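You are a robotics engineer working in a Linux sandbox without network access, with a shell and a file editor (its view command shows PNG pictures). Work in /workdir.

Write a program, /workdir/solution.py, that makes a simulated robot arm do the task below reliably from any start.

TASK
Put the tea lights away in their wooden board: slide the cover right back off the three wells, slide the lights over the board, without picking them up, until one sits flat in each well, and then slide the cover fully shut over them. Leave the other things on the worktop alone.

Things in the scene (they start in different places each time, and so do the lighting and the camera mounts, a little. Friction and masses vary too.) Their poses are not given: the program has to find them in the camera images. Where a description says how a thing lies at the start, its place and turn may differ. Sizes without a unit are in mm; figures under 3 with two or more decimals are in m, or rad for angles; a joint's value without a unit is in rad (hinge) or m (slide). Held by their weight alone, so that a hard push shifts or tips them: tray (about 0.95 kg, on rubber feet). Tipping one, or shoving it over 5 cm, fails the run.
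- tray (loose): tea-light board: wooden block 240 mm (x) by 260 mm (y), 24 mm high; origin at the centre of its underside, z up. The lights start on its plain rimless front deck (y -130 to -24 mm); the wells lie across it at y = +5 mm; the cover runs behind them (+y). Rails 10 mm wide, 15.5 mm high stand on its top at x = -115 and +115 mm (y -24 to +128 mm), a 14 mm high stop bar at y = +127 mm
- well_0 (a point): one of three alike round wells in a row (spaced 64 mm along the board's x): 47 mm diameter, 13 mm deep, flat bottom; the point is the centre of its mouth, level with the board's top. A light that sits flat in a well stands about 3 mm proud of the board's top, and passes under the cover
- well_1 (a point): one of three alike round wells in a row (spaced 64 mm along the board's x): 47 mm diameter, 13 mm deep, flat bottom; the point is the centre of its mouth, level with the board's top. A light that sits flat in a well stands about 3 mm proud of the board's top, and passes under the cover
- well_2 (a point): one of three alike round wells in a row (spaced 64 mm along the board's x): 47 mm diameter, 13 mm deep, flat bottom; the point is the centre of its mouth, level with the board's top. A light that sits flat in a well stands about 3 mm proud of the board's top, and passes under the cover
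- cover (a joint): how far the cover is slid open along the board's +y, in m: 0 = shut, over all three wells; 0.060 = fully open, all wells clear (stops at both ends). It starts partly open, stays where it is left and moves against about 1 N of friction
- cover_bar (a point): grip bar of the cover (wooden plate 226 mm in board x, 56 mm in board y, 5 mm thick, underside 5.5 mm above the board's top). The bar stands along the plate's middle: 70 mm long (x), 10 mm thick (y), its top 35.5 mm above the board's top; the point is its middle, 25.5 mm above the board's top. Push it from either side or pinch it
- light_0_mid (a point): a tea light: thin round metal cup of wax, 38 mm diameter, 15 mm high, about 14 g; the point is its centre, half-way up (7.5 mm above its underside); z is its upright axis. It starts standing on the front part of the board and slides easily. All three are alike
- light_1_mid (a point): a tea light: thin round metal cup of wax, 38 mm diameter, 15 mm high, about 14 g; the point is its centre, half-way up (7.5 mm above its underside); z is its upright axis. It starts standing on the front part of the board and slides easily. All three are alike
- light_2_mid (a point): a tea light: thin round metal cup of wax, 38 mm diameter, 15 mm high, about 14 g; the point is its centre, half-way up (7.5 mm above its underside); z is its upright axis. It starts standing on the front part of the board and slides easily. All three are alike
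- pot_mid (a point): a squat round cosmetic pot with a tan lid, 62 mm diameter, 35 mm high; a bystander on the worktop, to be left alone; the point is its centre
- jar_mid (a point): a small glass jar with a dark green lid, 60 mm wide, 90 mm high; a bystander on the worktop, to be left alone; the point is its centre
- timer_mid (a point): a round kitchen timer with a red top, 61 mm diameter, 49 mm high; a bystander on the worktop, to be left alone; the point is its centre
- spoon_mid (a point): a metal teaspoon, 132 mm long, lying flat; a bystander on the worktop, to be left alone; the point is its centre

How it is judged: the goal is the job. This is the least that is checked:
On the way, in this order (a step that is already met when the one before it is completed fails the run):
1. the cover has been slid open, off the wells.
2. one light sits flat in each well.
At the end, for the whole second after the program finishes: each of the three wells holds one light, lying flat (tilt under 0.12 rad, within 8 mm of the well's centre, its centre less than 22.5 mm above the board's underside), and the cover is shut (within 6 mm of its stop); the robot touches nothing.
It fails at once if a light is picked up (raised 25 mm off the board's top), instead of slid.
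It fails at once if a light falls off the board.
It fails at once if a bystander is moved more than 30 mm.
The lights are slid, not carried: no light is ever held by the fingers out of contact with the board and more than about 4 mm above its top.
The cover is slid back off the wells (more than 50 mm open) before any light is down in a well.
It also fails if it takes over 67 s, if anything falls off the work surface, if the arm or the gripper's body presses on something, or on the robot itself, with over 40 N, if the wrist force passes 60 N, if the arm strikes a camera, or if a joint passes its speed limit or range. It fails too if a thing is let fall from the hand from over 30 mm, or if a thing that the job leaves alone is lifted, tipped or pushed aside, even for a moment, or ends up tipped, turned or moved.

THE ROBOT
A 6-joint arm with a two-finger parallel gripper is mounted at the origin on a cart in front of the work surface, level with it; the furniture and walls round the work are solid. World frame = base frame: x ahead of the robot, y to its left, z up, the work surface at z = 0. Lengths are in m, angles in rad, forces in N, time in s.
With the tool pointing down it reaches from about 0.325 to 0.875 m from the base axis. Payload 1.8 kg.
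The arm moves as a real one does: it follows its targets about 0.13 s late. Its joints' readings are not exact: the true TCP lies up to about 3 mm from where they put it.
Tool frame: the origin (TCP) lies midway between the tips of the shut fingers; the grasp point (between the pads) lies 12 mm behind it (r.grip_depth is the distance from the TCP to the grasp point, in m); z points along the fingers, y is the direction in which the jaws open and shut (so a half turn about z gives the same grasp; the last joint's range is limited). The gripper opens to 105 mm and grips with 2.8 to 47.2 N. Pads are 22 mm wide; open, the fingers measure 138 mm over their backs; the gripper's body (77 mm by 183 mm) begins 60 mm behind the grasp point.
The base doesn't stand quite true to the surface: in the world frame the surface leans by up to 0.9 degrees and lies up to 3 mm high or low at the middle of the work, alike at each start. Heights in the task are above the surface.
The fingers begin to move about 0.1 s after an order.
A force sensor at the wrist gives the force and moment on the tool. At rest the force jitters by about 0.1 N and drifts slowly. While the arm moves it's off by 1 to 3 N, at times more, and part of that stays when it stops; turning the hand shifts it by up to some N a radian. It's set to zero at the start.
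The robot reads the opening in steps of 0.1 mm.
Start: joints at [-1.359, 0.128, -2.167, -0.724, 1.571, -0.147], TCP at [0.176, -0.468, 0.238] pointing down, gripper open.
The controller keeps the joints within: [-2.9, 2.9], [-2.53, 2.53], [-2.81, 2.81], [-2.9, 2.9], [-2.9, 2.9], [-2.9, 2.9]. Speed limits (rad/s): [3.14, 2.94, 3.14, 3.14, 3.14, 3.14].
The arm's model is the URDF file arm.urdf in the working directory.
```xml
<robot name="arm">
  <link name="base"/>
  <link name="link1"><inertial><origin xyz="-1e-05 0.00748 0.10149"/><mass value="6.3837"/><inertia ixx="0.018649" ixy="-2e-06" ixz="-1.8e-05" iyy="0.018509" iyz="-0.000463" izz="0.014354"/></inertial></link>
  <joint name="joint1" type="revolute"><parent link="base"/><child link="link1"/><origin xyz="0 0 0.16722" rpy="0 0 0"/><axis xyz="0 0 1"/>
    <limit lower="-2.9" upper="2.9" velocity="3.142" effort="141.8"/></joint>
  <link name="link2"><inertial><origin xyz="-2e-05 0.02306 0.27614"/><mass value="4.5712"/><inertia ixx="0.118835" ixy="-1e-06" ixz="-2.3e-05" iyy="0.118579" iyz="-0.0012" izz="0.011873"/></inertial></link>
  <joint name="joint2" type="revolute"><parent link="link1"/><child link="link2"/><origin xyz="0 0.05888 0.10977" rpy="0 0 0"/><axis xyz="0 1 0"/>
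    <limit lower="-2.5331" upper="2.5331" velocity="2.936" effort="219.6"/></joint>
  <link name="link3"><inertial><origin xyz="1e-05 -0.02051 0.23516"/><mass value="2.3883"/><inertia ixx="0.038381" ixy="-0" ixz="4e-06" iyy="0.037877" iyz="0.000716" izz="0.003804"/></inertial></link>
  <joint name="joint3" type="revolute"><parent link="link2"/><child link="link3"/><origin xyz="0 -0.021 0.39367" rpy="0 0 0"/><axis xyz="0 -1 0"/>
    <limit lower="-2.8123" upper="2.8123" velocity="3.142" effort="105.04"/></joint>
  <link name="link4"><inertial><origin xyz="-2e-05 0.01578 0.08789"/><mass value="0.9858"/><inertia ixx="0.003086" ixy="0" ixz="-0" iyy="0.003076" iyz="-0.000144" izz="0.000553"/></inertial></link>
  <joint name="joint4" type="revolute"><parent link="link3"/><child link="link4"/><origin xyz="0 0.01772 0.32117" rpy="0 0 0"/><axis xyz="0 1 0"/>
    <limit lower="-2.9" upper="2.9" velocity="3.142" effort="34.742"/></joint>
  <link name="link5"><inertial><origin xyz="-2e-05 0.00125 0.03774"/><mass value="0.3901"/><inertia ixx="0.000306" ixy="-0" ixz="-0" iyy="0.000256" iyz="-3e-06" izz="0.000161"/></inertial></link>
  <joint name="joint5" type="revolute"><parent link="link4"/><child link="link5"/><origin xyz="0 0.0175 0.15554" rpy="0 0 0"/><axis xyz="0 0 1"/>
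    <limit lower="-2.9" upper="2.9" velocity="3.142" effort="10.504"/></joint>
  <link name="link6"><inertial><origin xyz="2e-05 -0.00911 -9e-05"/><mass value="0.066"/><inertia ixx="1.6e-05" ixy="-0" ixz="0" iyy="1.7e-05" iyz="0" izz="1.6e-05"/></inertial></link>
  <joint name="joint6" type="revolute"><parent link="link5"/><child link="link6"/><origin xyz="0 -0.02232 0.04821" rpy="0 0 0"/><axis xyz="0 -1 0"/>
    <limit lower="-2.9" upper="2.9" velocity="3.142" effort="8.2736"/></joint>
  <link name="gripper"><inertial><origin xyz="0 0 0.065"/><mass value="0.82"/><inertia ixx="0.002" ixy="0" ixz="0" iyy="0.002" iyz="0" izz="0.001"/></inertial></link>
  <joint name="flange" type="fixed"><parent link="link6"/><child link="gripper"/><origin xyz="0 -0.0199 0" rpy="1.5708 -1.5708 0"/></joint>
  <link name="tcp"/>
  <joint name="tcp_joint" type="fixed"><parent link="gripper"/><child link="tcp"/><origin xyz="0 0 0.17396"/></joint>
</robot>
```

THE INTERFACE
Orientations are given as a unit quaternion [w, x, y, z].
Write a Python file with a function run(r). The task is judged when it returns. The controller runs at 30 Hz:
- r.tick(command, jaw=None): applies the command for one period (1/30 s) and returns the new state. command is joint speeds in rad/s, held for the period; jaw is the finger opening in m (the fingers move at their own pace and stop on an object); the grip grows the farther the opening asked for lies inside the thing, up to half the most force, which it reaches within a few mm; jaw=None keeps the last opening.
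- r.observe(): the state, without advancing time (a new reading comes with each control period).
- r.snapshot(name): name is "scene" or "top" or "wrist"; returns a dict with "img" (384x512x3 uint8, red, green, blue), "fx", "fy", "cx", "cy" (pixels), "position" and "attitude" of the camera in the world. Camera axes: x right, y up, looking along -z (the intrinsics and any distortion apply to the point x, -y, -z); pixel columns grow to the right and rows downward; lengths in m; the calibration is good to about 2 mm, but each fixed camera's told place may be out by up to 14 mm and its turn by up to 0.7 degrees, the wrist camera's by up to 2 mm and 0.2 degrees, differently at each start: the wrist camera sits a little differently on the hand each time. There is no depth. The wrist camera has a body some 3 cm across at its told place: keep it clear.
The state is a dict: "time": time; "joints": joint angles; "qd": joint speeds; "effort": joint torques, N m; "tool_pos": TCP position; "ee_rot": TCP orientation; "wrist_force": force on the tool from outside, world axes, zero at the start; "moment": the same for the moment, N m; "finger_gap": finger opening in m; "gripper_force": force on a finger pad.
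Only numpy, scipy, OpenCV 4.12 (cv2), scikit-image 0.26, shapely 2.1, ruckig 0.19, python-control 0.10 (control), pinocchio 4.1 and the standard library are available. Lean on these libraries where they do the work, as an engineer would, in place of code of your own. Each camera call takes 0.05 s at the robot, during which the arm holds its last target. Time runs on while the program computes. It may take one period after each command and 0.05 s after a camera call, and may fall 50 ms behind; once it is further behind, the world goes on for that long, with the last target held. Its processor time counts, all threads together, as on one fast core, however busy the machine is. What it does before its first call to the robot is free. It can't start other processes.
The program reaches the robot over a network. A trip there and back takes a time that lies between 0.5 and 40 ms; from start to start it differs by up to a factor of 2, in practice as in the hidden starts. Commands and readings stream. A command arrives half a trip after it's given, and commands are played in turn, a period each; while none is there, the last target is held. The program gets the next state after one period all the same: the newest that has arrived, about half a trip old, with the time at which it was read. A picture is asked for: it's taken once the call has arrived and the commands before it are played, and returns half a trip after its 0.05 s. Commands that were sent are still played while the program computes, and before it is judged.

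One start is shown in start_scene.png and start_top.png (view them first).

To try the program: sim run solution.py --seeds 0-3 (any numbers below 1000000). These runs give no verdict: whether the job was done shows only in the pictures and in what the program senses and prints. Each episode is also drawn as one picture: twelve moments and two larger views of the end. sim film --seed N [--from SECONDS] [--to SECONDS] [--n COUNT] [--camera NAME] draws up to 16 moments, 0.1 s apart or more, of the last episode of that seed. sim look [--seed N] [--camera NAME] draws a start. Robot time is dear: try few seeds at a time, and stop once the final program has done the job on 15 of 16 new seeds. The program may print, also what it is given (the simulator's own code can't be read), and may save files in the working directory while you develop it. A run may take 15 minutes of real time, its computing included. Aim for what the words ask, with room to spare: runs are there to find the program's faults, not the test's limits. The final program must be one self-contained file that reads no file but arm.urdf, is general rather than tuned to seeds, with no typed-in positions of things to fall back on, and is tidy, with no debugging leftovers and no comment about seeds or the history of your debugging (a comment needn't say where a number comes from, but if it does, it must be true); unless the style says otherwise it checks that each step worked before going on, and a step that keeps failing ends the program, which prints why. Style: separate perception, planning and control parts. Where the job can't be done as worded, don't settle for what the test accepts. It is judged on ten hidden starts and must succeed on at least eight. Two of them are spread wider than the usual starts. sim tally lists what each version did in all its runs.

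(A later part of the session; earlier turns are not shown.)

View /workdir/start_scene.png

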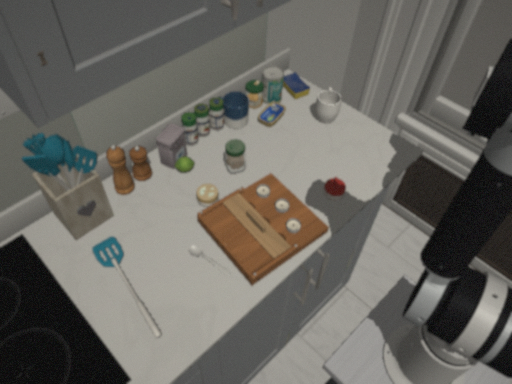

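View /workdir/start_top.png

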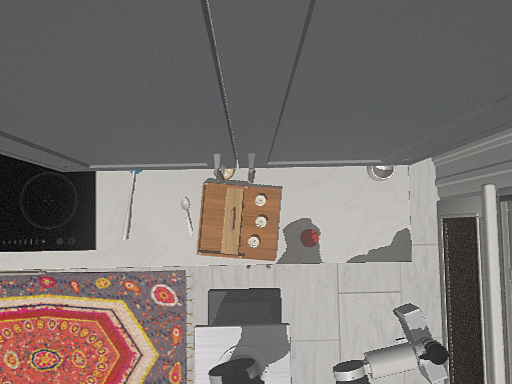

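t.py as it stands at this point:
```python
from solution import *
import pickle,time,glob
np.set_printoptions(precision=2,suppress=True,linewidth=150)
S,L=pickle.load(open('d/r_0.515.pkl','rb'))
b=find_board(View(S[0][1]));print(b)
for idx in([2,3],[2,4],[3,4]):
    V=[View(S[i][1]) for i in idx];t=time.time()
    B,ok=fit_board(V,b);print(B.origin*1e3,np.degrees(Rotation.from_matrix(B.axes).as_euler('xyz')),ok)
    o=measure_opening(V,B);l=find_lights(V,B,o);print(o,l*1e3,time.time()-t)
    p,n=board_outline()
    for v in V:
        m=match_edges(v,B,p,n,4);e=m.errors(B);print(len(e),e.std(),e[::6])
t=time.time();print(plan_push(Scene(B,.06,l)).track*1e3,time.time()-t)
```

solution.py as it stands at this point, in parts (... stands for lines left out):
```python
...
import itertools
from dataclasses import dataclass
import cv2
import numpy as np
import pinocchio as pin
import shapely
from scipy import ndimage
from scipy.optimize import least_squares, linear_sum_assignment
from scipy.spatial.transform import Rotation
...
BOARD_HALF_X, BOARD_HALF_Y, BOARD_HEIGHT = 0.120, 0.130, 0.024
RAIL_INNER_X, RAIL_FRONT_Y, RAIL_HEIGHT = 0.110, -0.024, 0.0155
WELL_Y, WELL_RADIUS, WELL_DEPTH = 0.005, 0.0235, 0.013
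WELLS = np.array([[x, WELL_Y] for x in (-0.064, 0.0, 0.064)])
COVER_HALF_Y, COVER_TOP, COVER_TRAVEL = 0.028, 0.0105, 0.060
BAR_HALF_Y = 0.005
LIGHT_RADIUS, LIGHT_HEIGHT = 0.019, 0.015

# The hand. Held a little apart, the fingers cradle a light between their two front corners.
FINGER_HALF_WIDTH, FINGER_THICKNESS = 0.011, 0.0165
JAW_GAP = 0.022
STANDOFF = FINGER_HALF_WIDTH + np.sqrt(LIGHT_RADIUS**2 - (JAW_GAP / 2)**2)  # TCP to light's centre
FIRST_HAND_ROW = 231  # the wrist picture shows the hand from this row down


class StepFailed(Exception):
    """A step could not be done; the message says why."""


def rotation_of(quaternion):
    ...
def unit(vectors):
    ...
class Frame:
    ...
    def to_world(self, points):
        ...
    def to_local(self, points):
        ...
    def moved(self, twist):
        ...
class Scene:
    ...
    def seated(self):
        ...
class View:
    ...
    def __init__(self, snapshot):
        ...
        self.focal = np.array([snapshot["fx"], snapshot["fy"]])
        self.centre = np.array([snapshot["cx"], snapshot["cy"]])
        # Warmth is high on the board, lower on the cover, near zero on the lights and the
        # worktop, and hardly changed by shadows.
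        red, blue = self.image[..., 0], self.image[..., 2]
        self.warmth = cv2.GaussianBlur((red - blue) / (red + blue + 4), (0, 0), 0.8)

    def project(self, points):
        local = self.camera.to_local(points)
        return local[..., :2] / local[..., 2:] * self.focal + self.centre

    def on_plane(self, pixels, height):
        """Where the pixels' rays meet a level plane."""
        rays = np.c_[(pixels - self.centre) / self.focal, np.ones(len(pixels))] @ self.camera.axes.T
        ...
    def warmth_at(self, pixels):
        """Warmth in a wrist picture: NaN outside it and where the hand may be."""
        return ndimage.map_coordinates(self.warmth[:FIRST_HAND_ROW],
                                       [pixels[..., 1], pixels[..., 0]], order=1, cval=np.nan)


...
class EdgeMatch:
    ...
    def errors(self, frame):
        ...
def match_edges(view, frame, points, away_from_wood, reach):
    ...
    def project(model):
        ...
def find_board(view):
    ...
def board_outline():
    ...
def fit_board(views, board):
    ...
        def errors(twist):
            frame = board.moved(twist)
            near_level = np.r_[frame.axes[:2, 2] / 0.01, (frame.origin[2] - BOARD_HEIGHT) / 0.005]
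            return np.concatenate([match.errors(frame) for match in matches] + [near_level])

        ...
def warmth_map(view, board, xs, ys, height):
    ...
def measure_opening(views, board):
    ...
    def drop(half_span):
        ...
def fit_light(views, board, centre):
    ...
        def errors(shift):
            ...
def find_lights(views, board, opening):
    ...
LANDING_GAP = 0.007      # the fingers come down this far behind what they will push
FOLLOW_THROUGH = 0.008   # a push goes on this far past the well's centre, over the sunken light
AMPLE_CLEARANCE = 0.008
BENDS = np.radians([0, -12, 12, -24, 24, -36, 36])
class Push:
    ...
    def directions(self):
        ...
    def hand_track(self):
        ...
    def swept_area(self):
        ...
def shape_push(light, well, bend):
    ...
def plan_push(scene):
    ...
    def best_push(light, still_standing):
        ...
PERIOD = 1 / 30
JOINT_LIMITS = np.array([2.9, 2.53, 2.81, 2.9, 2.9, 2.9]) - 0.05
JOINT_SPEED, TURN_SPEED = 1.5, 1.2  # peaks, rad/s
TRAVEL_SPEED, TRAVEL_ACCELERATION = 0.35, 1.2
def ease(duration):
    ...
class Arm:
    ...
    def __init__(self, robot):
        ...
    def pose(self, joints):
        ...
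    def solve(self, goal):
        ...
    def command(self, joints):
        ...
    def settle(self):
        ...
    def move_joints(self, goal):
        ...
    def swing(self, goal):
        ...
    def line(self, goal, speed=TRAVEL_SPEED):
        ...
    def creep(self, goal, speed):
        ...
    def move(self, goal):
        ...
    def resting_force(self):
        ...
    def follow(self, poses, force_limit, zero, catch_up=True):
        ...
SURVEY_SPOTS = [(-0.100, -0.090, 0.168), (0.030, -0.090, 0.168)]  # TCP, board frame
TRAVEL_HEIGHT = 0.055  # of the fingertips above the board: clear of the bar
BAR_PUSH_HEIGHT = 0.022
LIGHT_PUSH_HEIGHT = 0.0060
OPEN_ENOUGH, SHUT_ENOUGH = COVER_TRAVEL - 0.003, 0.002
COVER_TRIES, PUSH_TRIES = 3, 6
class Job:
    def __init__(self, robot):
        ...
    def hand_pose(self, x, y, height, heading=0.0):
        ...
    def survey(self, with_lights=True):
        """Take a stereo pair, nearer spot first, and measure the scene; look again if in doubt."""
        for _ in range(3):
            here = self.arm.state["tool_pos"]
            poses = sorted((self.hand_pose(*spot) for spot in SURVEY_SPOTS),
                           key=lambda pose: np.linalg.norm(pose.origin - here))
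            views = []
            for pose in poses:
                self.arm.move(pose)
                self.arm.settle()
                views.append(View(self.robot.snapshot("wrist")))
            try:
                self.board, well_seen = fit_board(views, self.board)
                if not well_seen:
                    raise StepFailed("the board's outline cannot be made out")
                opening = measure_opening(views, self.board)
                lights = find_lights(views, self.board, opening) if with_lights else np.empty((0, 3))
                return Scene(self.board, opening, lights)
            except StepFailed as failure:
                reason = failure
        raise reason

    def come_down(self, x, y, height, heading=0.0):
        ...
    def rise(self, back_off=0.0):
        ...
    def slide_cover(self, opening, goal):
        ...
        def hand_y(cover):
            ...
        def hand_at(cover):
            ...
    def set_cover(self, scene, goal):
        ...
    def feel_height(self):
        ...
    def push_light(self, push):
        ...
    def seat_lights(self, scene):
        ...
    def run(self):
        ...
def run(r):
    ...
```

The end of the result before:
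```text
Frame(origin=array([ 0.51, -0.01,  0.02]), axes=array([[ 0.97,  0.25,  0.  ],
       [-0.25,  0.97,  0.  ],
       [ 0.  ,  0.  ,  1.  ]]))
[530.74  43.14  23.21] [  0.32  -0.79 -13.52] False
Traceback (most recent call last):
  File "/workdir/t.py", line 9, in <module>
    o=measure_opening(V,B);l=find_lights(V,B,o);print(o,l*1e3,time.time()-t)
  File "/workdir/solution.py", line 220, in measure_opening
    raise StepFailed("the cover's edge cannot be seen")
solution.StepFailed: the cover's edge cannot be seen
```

```bash
cd /workdir; python - <<'E'
s=open('solution.py').read()
s=s.replace('''FIRST_HAND_ROW = 231  # the wrist picture shows the hand from this row down
''','''HAND_BOXES = [((0.014, 0.036, 0.003), -0.070), ((0.016, 0.120, -0.062), -0.080)]  # corner, back z
''')
s=s.replace('''    def project(self, points):
        local''','''    def hide_hand(self, tool):
        """Blank out the part of a wrist picture that shows the fingers and their carriages."""
        hand = np.zeros(self.warmth.shape, np.uint8)
        for (x, y, tip), back in HAND_BOXES:
            corners = list(itertools.product((-x, x), (-y, y), (tip, back)))
            pixels = self.project(tool.to_world(corners)).astype(np.int32)
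            cv2.fillConvexPoly(hand, cv2.convexHull(pixels), 1)
        self.warmth[np.maximum.accumulate(hand, axis=0) > 0] = np.nan
        return self

    def project(self, points):
        local''')
s=s.replace('''        """Warmth in a wrist picture: NaN outside it and where the hand may be."""
        return ndimage.map_coordinates(self.warmth[:FIRST_HAND_ROW],
                                       [pixels[..., 1], pixels[..., 0]], order=1, cval=np.nan)''','''        """NaN outside the picture and behind the hand."""
        return ndimage.map_coordinates(self.warmth, [pixels[..., 1], pixels[..., 0]],
                                       order=1, cval=np.nan)''')
s=s.replace('''views.append(View(self.robot.snapshot("wrist")))''','''views.append(View(self.robot.snapshot("wrist")).hide_hand(pose))''')
s=s.replace('''            near_level = np.r_[frame.axes[:2, 2] / 0.01, (frame.origin[2] - BOARD_HEIGHT) / 0.005]
            return np.concatenate([match.errors(frame) for match in matches] + [near_level])''','''            priors = [frame.axes[:2, 2] / 0.01, [(frame.origin[2] - BOARD_HEIGHT) / 0.005],
                      twist[:2] / 0.05]
            return np.concatenate([match.errors(frame) for match in matches] + priors)''')
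open('solution.py','w').write(s)
t=open('t.py').read()
t=t.replace("View(S[i][1]) for","View(S[i][1]).hide_hand(Frame(S[i][2]['tool_pos'],rotation_of(S[i][2]['ee_rot']))) for")
t+="\ncv2.imwrite('m.png',np.hstack([np.where(np.isnan(v.warmth)[...,None],v.image*.7+[0,60,0],v.image)[...,::-1] for v in V]).astype(np.uint8))"
open('t.py','w').write(t)
E
python t.py
```

View /workdir/m.png

```text
Frame(origin=array([ 0.51, -0.01,  0.02]), axes=array([[ 0.97,  0.25,  0.  ],
       [-0.25,  0.97,  0.  ],
       [ 0.  ,  0.  ,  1.  ]]))
[519.53  -6.54  22.3 ] [  0.43   0.2  -13.38] True
0.025250000000000026 [[ 56.38 -63.76  17.16]
 [  7.67 -56.23  15.18]
 [-71.56 -96.57  14.51]] 0.06505203247070312
114 0.23784380308320227 [ 0.41  0.24  0.76 -0.29 -0.1  -0.27 -0.12  0.18  0.29 -0.02 -0.03  0.43  0.42  0.39  0.3   0.44  0.16  0.19  0.16]
108 0.2805103209094552 [-1.34 -0.37 -0.1  -0.14  0.18  0.29  0.02 -0.3   0.44  0.11  0.1   0.02 -0.04 -0.1  -0.16 -0.17 -0.12 -0.38]
[520.3   -8.33  21.69] [  0.86   1.9  -13.16] True
0.026500000000000027 [[  5.86 -55.82  15.81]
 [ 55.07 -63.48  16.29]
 [-72.86 -95.63  14.83]] 0.058513641357421875
113 0.4002225652254967 [ 0.38 -0.04  0.08 -0.83 -0.65 -0.49 -0.44 -0.09 -0.07 -0.25 -0.24  0.42  0.4   0.23  0.11  0.64  0.55  0.52  0.16]
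86 0.3969162473633317 [ 0.44  0.31 -0.37  0.02 -0.05  0.21  0.16 -0.19 -0.44 -0.5  -0.77 -0.13 -0.35 -0.62 -0.57]
[520.41  -8.15  22.11] [  0.62   1.5  -13.28] True
0.026000000000000027 [[  6.39 -55.4   16.29]
 [-71.95 -95.34  15.56]
 [ 55.48 -63.42  16.48]] 0.06163787841796875
109 0.3092417845291698 [ 1.29  0.05  0.11 -0.31 -0.31 -0.1  -0.35 -0.19  0.31  0.04  0.    0.16  0.09 -0.03 -0.08 -0.13  0.38  0.13 -0.28]
86 0.2669417858960861 [ 0.05 -0.02 -0.39  0.33  0.1   0.01 -0.06 -0.01 -0.11 -0.37 -0.33  0.25  0.08 -0.23 -0.14]
[[ -72.5  -102.32]
 [ -71.95  -95.34]
 [ -71.29  -86.98]
 [ -70.62  -78.62]
 [ -69.96  -70.26]
 [ -69.3   -61.9 ]
 [ -68.64  -53.53]
 [ -67.97  -45.17]
 [ -67.31  -36.81]
 [ -66.65  -28.45]
 [ -65.99  -20.09]
 [ -65.32  -11.72]
 [ -64.66   -3.36]
 [ -64.      5.  ]
 [ -63.37   12.98]] 0.009606361389160156
```

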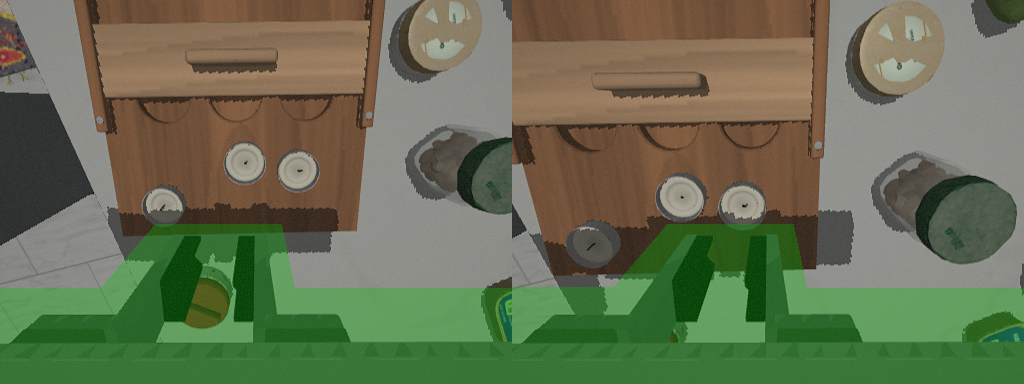

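```bash
cd /workdir; cat solution.py dev_tail.py > dev.py; sim run dev.py --seeds 0
```

```text
seed 0: ran (50.13 s, 0.23 s of it while the program computed)
  peaks (forces smoothed over 0.04 s; joint_speed as a share of its limit): {'wrist_N': 15.3, 'joint_speed': 0.47}
  printed:
    coarse [513.5  -9.5  24. ] -14.4
    t=3.8 n2 B [520.1  -6.5  22.2] yaw -13.35 tilt [ 1.1 -0.9] open 25.5 []
       follow lim 3.5 t=7.6 fmax 5.8 z 22.8..23.7 [ 0.9 48.4 22.8]
    t=10.9 n2 B [520.3  -6.1  22.3] yaw -13.33 tilt [ 1.2 -0.8] open 59.3 [-71.8 -95.1  15.3   6.7 -55.7  16.6  55.4 -63.5  16.7]
       follow lim 2.0 t=14.7 fmax 15.3 z 0.2..6.6 [0.8 5.1 0.4]
       push [-71.8 -95.1] [-64.   5.] [-4.4 -4.4]
       follow lim 4.0 t=20.6 fmax 1.2 z 4.8..7.4 None
    t=23.9 n2 B [520.4  -5.8  22.3] yaw -13.34 tilt [ 1.2 -0.9] open 58.8 [-64.5   4.2   4.1   6.7 -55.7  16.2  55.5 -63.8  16.7]
       push [ 55.5 -63.8] [64.  5.] [-7.1 -7.1]
       follow lim 4.0 t=29.1 fmax 1.4 z 5.4..8.8 None
    t=32.2 n2 B [520.4  -6.   22.3] yaw -13.33 tilt [ 1.1 -0.9] open 59.3 [-64.4   4.5   4.1   6.7 -55.7  16.4  63.7   4.6   4.4]
       push [  6.7 -55.7] [0. 5.] [6.3 6.3]
       follow lim 4.0 t=37.2 fmax 1.0 z 5.5..6.9 None
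    t=40.4 n2 B [520.4  -5.9  22.3] yaw -13.33 tilt [ 1.2 -0.9] open 59.0 [-64.5   4.3   3.8  -0.4   4.4   4.6  63.6   4.4   4.7]
       follow lim 3.5 t=45.4 fmax 3.7 z 22.8..22.8 [ 0.8 20.3 23.2]
    t=48.7 n2 B [520.2  -7.2  22.3] yaw -13.29 tilt [ 1.2 -0.9] open 0.0 []
    Done: a light sits in each well and the cover is shut.
    d/e_151150.pkl43460
seed 0 drawn, picture: /workdir/pics/film_3_0.png
1 run
```

```bash
cd /workdir; cat > w.py <<'E'
import pickle,sys,cv2,numpy as np
S,L=pickle.load(open(sys.argv[1],'rb'))
idx=[int(a) for a in sys.argv[2:]]
I=[cv2.resize(S[i][1]['img'][0:260,70:460,::-1],None,fx=2.5,fy=2.5,interpolation=cv2.INTER_CUBIC) for i in idx]
cv2.imwrite('m.png',np.vstack([np.hstack(I[i:i+2]) for i in range(0,len(I),2)]))
E
python w.py d/e_151150.pkl43460 9 10 11 12; sim film --seed 0 --from 19 --to 21 --n 16 --camera wrist
```

View /workdir/m.png

View /workdir/pics/film_3_0.png

```text
picture: /workdir/pics/part_0_0.png
```

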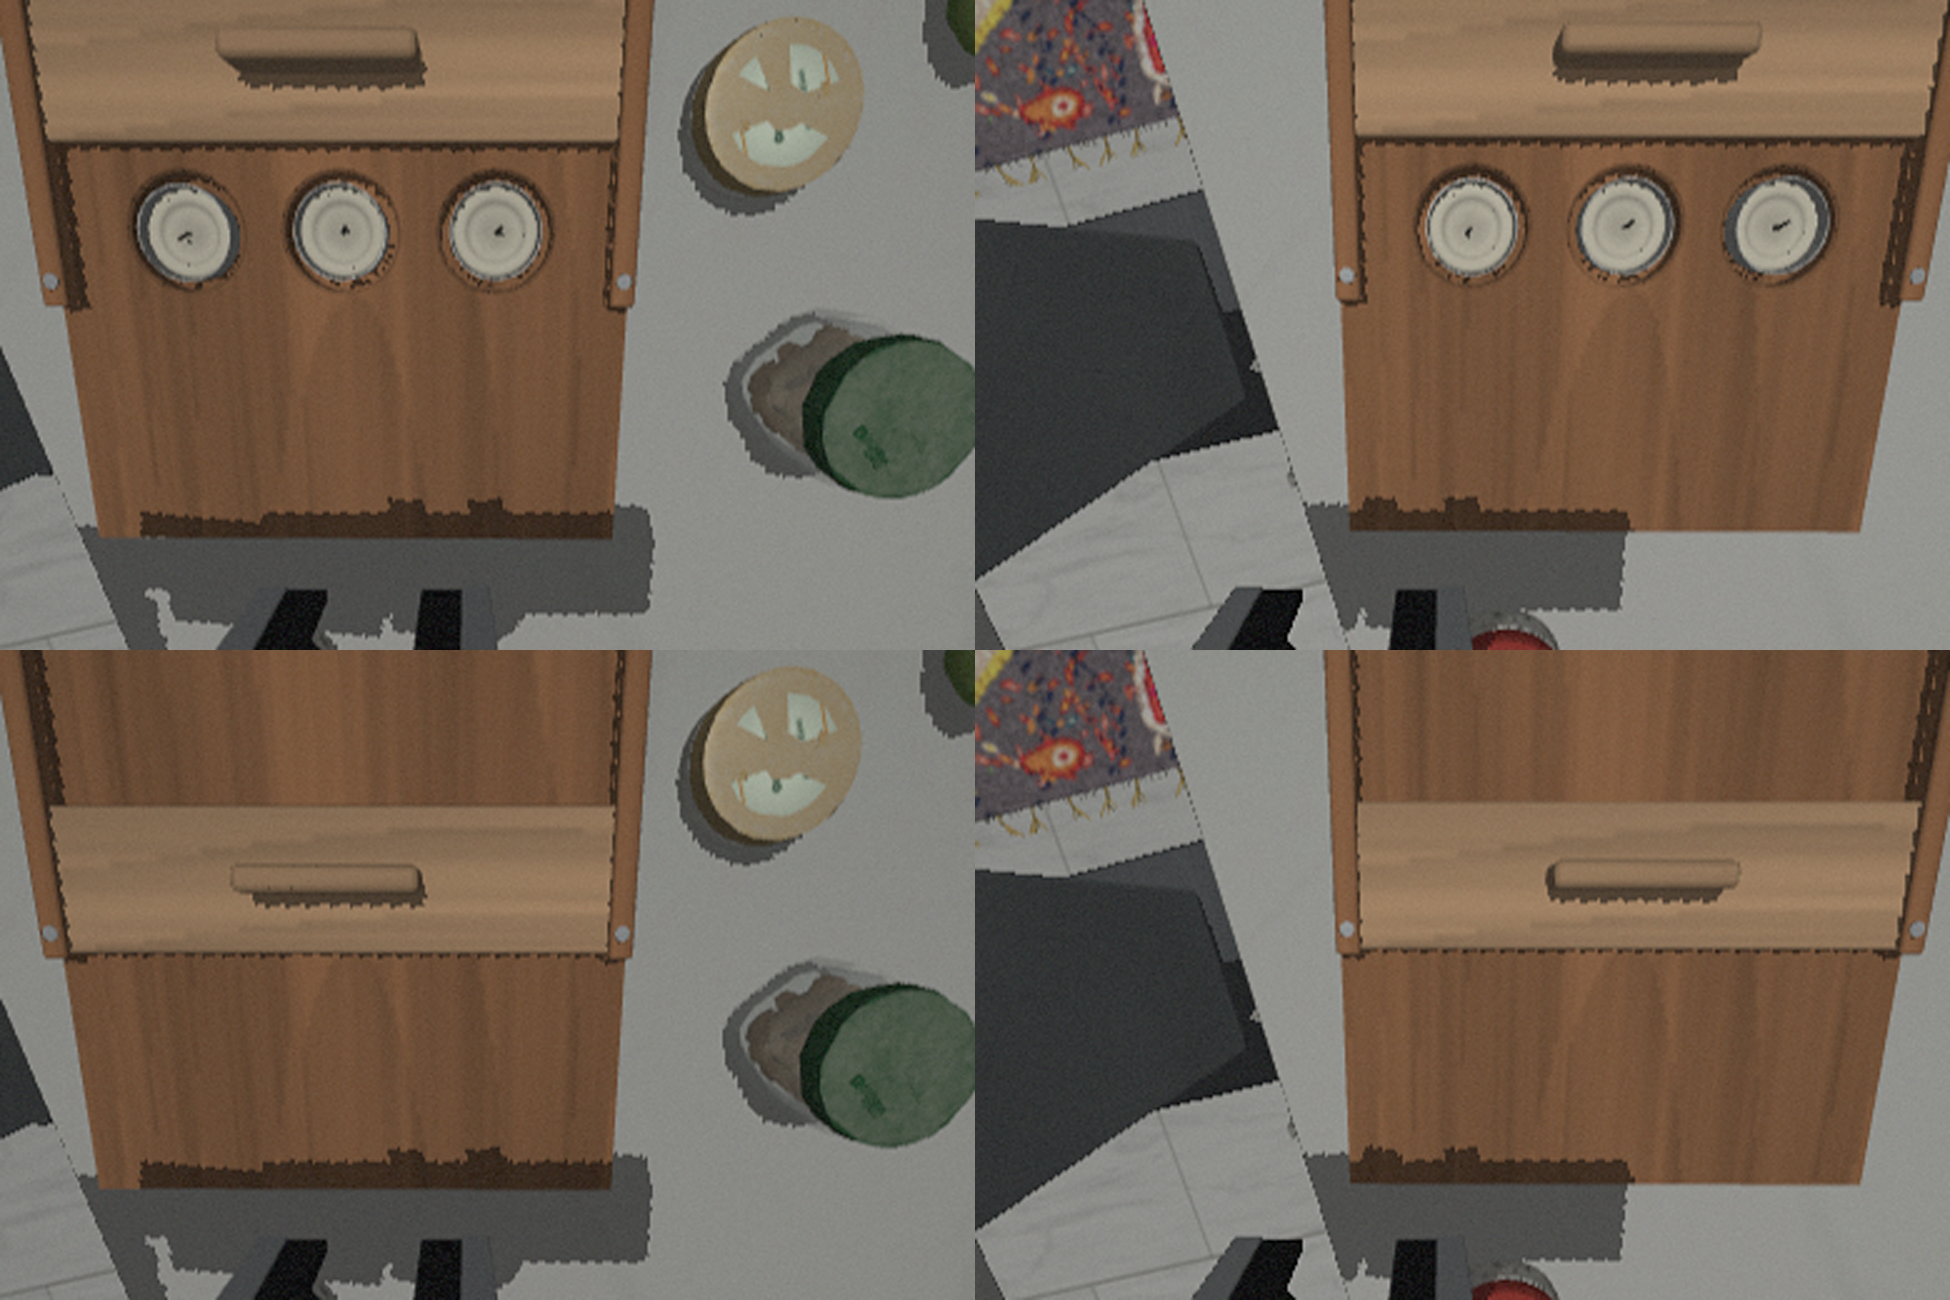

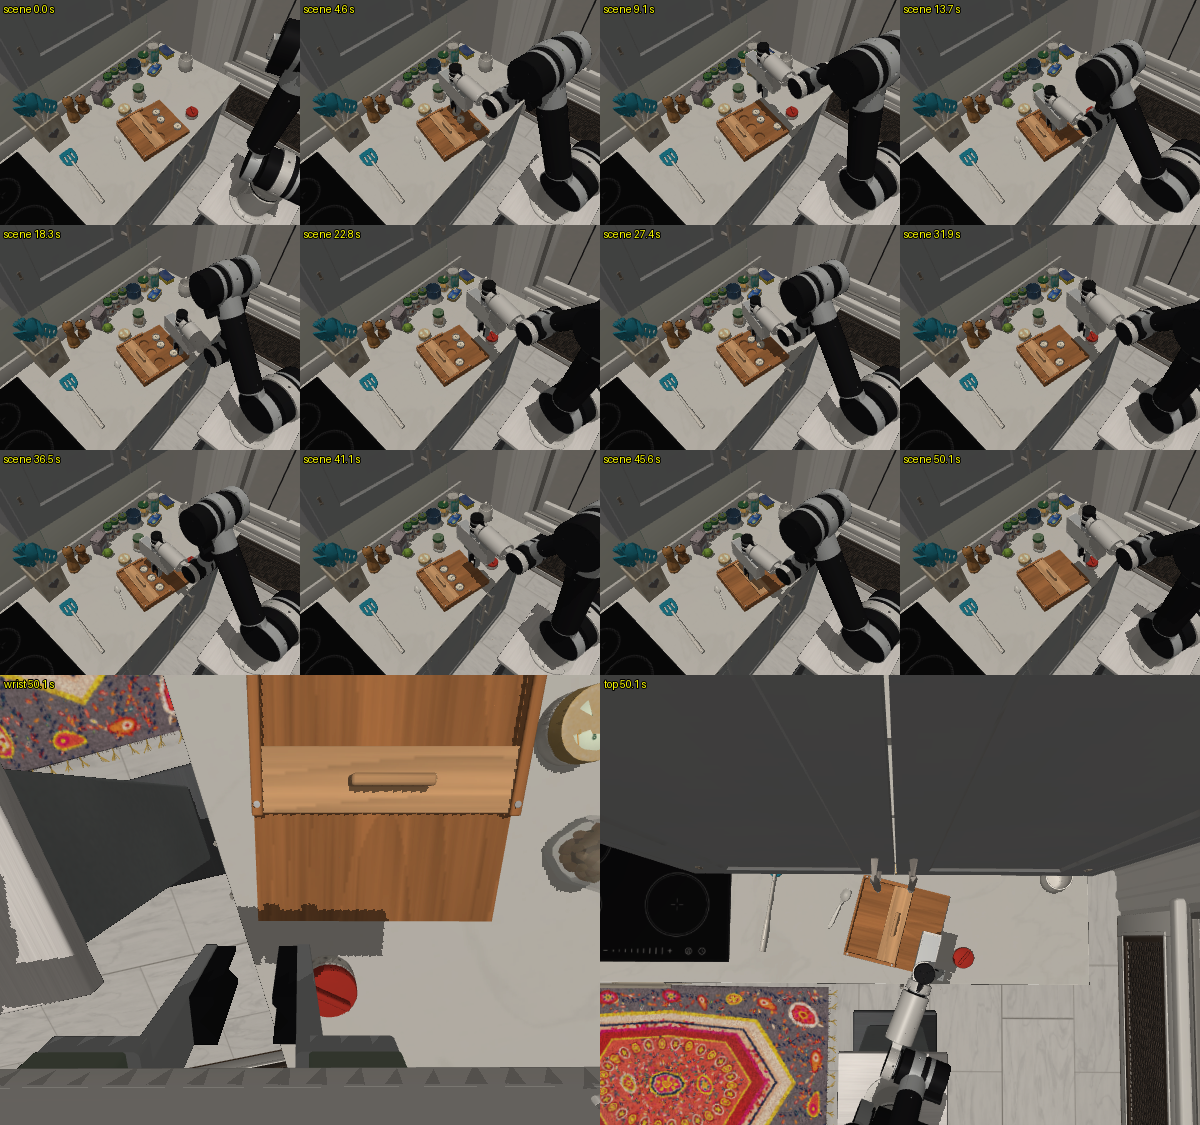

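View /workdir/pics/part_0_0.png

```bash
cd /workdir; cat > f.py <<'E'
import pickle,sys,numpy as np
from solution import *
np.set_printoptions(precision=2,suppress=True,linewidth=150)
S,L=pickle.load(open(sys.argv[1],'rb'))
V=[View(S[i][1]).hide_hand(Frame(S[i][2]['tool_pos'],rotation_of(S[i][2]['ee_rot']))) for i in(1,2)]
B,_=fit_board(V,find_board(View(S[0][1])))
a=[float(x) for x in sys.argv[2:]]
for t0,t1 in zip(a[::2],a[1::2]):
    M=[s for s in L if t0<s['time']<t1];f0=M[0]['wrist_force']
    for s in M[::2]:print(round(s['time'],2),B.to_local(s['tool_pos'])*1e3,(s['wrist_force']-f0)@B.axes)
    print()
E
python f.py d/e_151150.pkl43460 5.2 8.2 42.4 45.9
```

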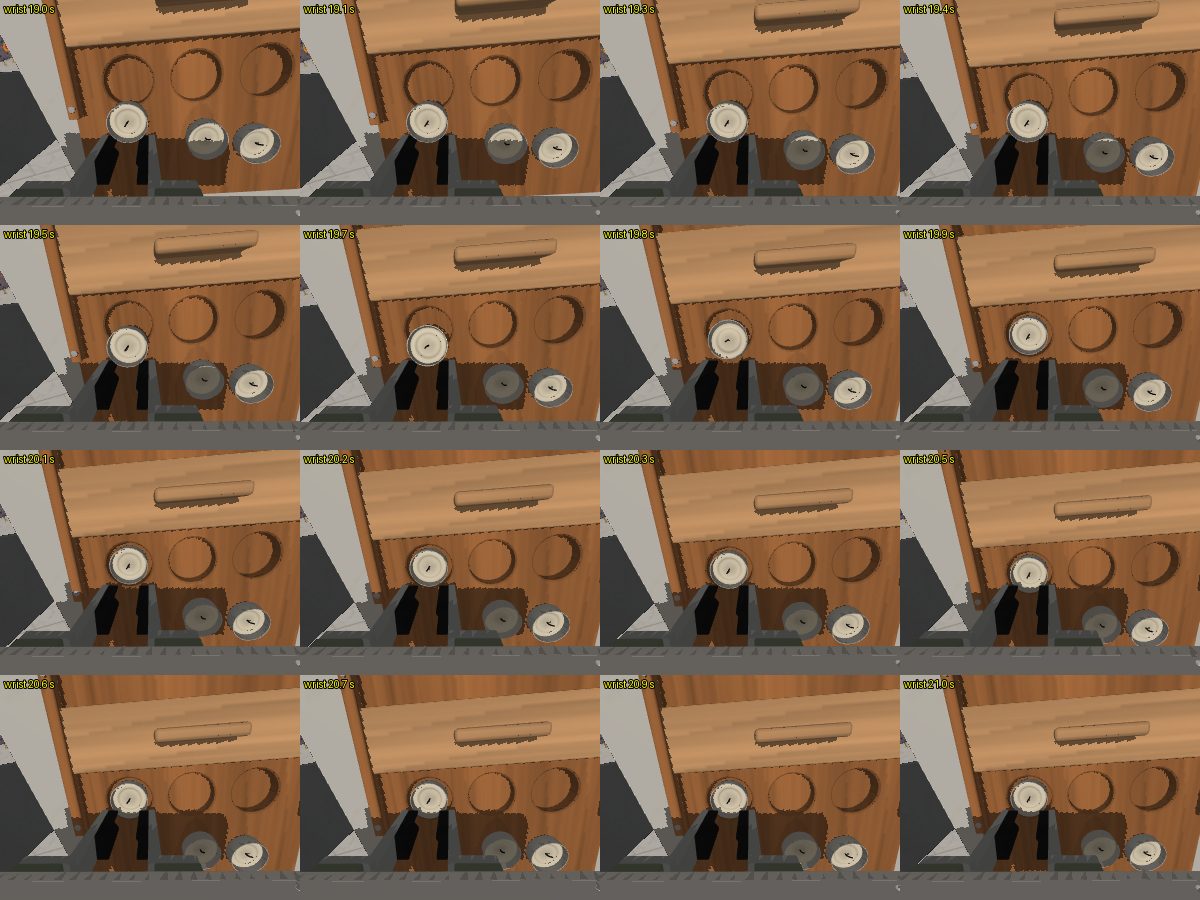

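```text
5.23 [ 0.88  7.56 54.99] [0. 0. 0.]
5.3 [ 0.74  7.57 54.91] [ 0.07  0.29 -0.38]
5.37 [ 0.64  7.59 54.89] [ 0.18  0.25 -0.18]
5.43 [ 0.87  7.62 55.17] [-0.09  0.12 -0.62]
5.5 [ 2.06  7.75 56.12] [-0.26 -0.08  0.  ]
5.57 [ 3.38  7.85 54.49] [-0.06 -0.14  1.06]
5.63 [ 3.41  7.78 48.09] [-0.62  0.6   0.3 ]
5.7 [ 2.49  7.59 39.18] [ 0.16  0.11 -0.08]
5.77 [ 1.38  7.38 30.79] [ 0.4   0.14 -0.57]
5.83 [ 0.41  7.23 24.71] [ 0.33  0.23 -1.14]
5.9 [-0.01  7.16 21.96] [ 0.21 -0.07 -0.47]
5.97 [ 0.37  7.19 22.02] [0.56 0.1  0.55]
6.03 [ 0.58  7.22 22.2 ] [ 0.24  0.39 -0.12]
6.1 [ 0.59  7.22 22.22] [ 0.06  0.64 -0.08]
6.17 [ 0.59  7.22 22.23] [-0.13  0.38 -0.03]
6.23 [ 0.44  7.86 22.22] [ 0.06 -0.11 -0.13]
6.3 [ 0.07  9.39 22.19] [-0.12 -0.15 -0.24]
6.37 [-0.54 11.92 22.16] [ 0.13 -0.11 -0.24]
6.43 [-1.37 15.45 22.13] [ 0.67 -0.91 -0.34]
6.5 [-1.25 19.85 22.65] [-1.11 -1.5  -1.09]
6.57 [-0.78 24.91 23.05] [-1.33 -1.8  -1.59]
6.63 [-0.05 30.3  23.67] [-0.9  -0.72 -1.25]
6.7 [ 0.6  35.26 24.27] [ 0.15 -0.48 -0.63]
6.77 [ 0.9  39.44 24.29] [-1.   -1.03  0.  ]
6.83 [ 1.11 42.51 24.06] [-0.42 -0.67  0.78]
6.9 [ 1.18 44.38 23.73] [-0.28 -0.64  1.57]
6.97 [ 1.12 45.18 23.42] [-0.1  -0.74  0.83]
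7.03 [ 1.06 45.43 23.21] [ 0.36 -1.07  0.66]
7.1 [ 1.01 45.64 23.07] [-0.05 -0.49  0.85]
7.17 [ 1.   45.97 23.01] [ 0.04 -0.48  1.19]
7.23 [ 0.98 46.41 22.97] [ 0.24 -0.32  0.84]
7.3 [ 0.96 46.89 22.92] [ 0.48 -0.69  0.66]
7.37 [ 0.95 47.38 22.9 ] [ 0.5  -0.62  0.6 ]
7.43 [ 0.92 47.84 22.86] [ 0.75 -0.8   0.59]
7.5 [ 0.92 48.33 22.85] [ 1.01 -0.89  0.63]
7.57 [ 0.92 48.52 22.82] [ 0.3  -4.84  2.1 ]
7.63 [ 0.92 48.76 22.81] [-0.   -4.51  2.21]
7.7 [ 0.95 48.91 22.83] [-0.57 -4.04  1.66]
7.77 [ 0.94 48.91 22.83] [-0.44 -4.02  1.55]
7.83 [ 0.93 48.91 22.81] [-0.66 -4.04  1.72]
7.9 [ 0.96 48.89 22.82] [ 0.22 -3.96  1.19]
7.97 [ 0.96 48.9  22.83] [ 0.74 -4.41  0.88]
8.03 [ 0.64 48.68 22.96] [ 0.58  0.31 -0.63]
8.1 [-0.71 47.94 25.6 ] [ 0.15  0.71 -1.28]
8.17 [-0.65 47.48 33.8 ] [-0.76 -0.01 -0.54]

42.42 [ 2.01 87.94 56.27] [0. 0. 0.]
42.48 [ 3.01 88.29 53.48] [ 0.47 -0.5   0.54]
42.55 [ 3.34 88.41 46.94] [-0.21 -0.1   0.62]
42.62 [ 2.93 88.3  38.2 ] [0.49 0.33 0.1 ]
42.68 [ 2.12 88.06 29.87] [ 1.03  0.47 -0.56]
42.75 [ 1.34 87.83 24.02] [-0.07  0.17 -1.03]
42.82 [ 1.16 87.78 21.77] [ 0.35  0.78 -0.91]
42.88 [ 1.67 87.94 22.15] [0.27 0.44 0.07]
42.95 [ 1.8  87.99 22.28] [0.11 0.3  0.19]
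43.02 [ 1.81 88.   22.3 ] [-0.14  0.25 -0.12]
43.08 [ 1.82 88.   22.32] [ 0.05  0.09 -0.09]
43.15 [ 1.89 88.02 22.38] [ 0.12  0.27 -0.04]
43.22 [ 1.71 87.98 22.34] [0.19 0.19 0.34]
43.28 [ 0.56 87.68 21.74] [ 0.15 -0.04  0.08]
43.35 [-0.56 87.3  21.52] [-0.3   1.25 -0.27]
43.42 [-0.78 85.26 21.95] [-0.14  0.52 -0.55]
43.48 [-0.42 81.47 22.51] [0.24 0.73 0.02]
43.55 [-0.27 76.85 22.69] [-1.2  1.8 -1.5]
43.62 [-0.02 71.52 22.8 ] [-0.54  1.88 -0.7 ]
43.68 [ 0.29 65.93 22.91] [-1.15  1.46 -0.42]
43.75 [ 0.53 60.26 22.99] [-1.63  1.53 -0.24]
43.82 [ 0.68 54.67 23.03] [-0.6   1.76 -0.54]
43.88 [ 0.8  49.31 23.08] [-0.62  1.35 -0.36]
43.95 [ 0.87 44.32 23.11] [-1.22  1.24 -0.31]
44.02 [ 0.91 39.77 23.12] [-1.36  1.33 -0.28]
44.08 [ 0.98 35.57 23.14] [-1.17  1.15 -0.53]
44.15 [ 1.02 32.21 23.16] [-0.8   1.57 -0.68]
44.22 [ 1.04 29.58 23.15] [-0.52  1.38 -0.78]
44.28 [ 1.05 27.72 23.16] [-0.64  1.61 -0.82]
44.35 [ 1.05 26.56 23.16] [-1.43  1.   -0.99]
44.42 [ 1.03 25.97 23.15] [-1.22  1.01 -0.56]
44.48 [ 1.03 25.76 23.16] [-0.8   1.36 -0.76]
44.55 [ 1.02 25.54 23.17] [-0.62  1.2  -0.79]
44.62 [ 1.01 25.15 23.16] [-0.52  1.14 -0.5 ]
44.68 [ 1.   24.71 23.16] [-0.69  1.16 -0.5 ]
44.75 [ 1.   24.2  23.16] [-1.07  1.25 -0.89]
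44.82 [ 1.   23.7  23.16] [-0.52  1.17 -0.39]
44.88 [ 1.   23.21 23.15] [-0.4   1.3  -0.65]
44.95 [ 1.   22.72 23.15] [-0.31  1.38 -0.74]
45.02 [ 1.   22.25 23.16] [-0.3   1.06 -0.28]
45.08 [ 0.99 21.79 23.15] [-0.55  0.95 -0.41]
45.15 [ 1.   21.32 23.15] [-0.72  0.82 -0.63]
45.22 [ 1.   21.03 23.17] [-0.27  3.49 -0.94]
45.28 [ 0.99 20.72 23.16] [ 0.1   3.83 -1.2 ]
45.35 [ 1.   20.3  23.17] [-0.01  3.54 -1.1 ]
45.42 [ 1.02 20.11 23.19] [-0.29  3.04 -1.97]
45.48 [ 1.02 20.1  23.24] [-0.39  2.62 -2.91]
45.55 [ 1.02 20.1  23.25] [-0.33  2.74 -3.15]
45.62 [ 1.04 20.1  23.25] [ 0.18  2.69 -2.58]
45.68 [ 1.07 20.1  23.36] [-0.44  2.37 -3.41]
45.75 [ 1.47 20.63 25.38] [ 0.01  0.47 -0.55]
45.82 [ 0.15 21.29 29.26] [-0.18  0.25 -1.5 ]
45.88 [-0.19 21.86 37.46] [-0.13 -0.61 -0.89]
```

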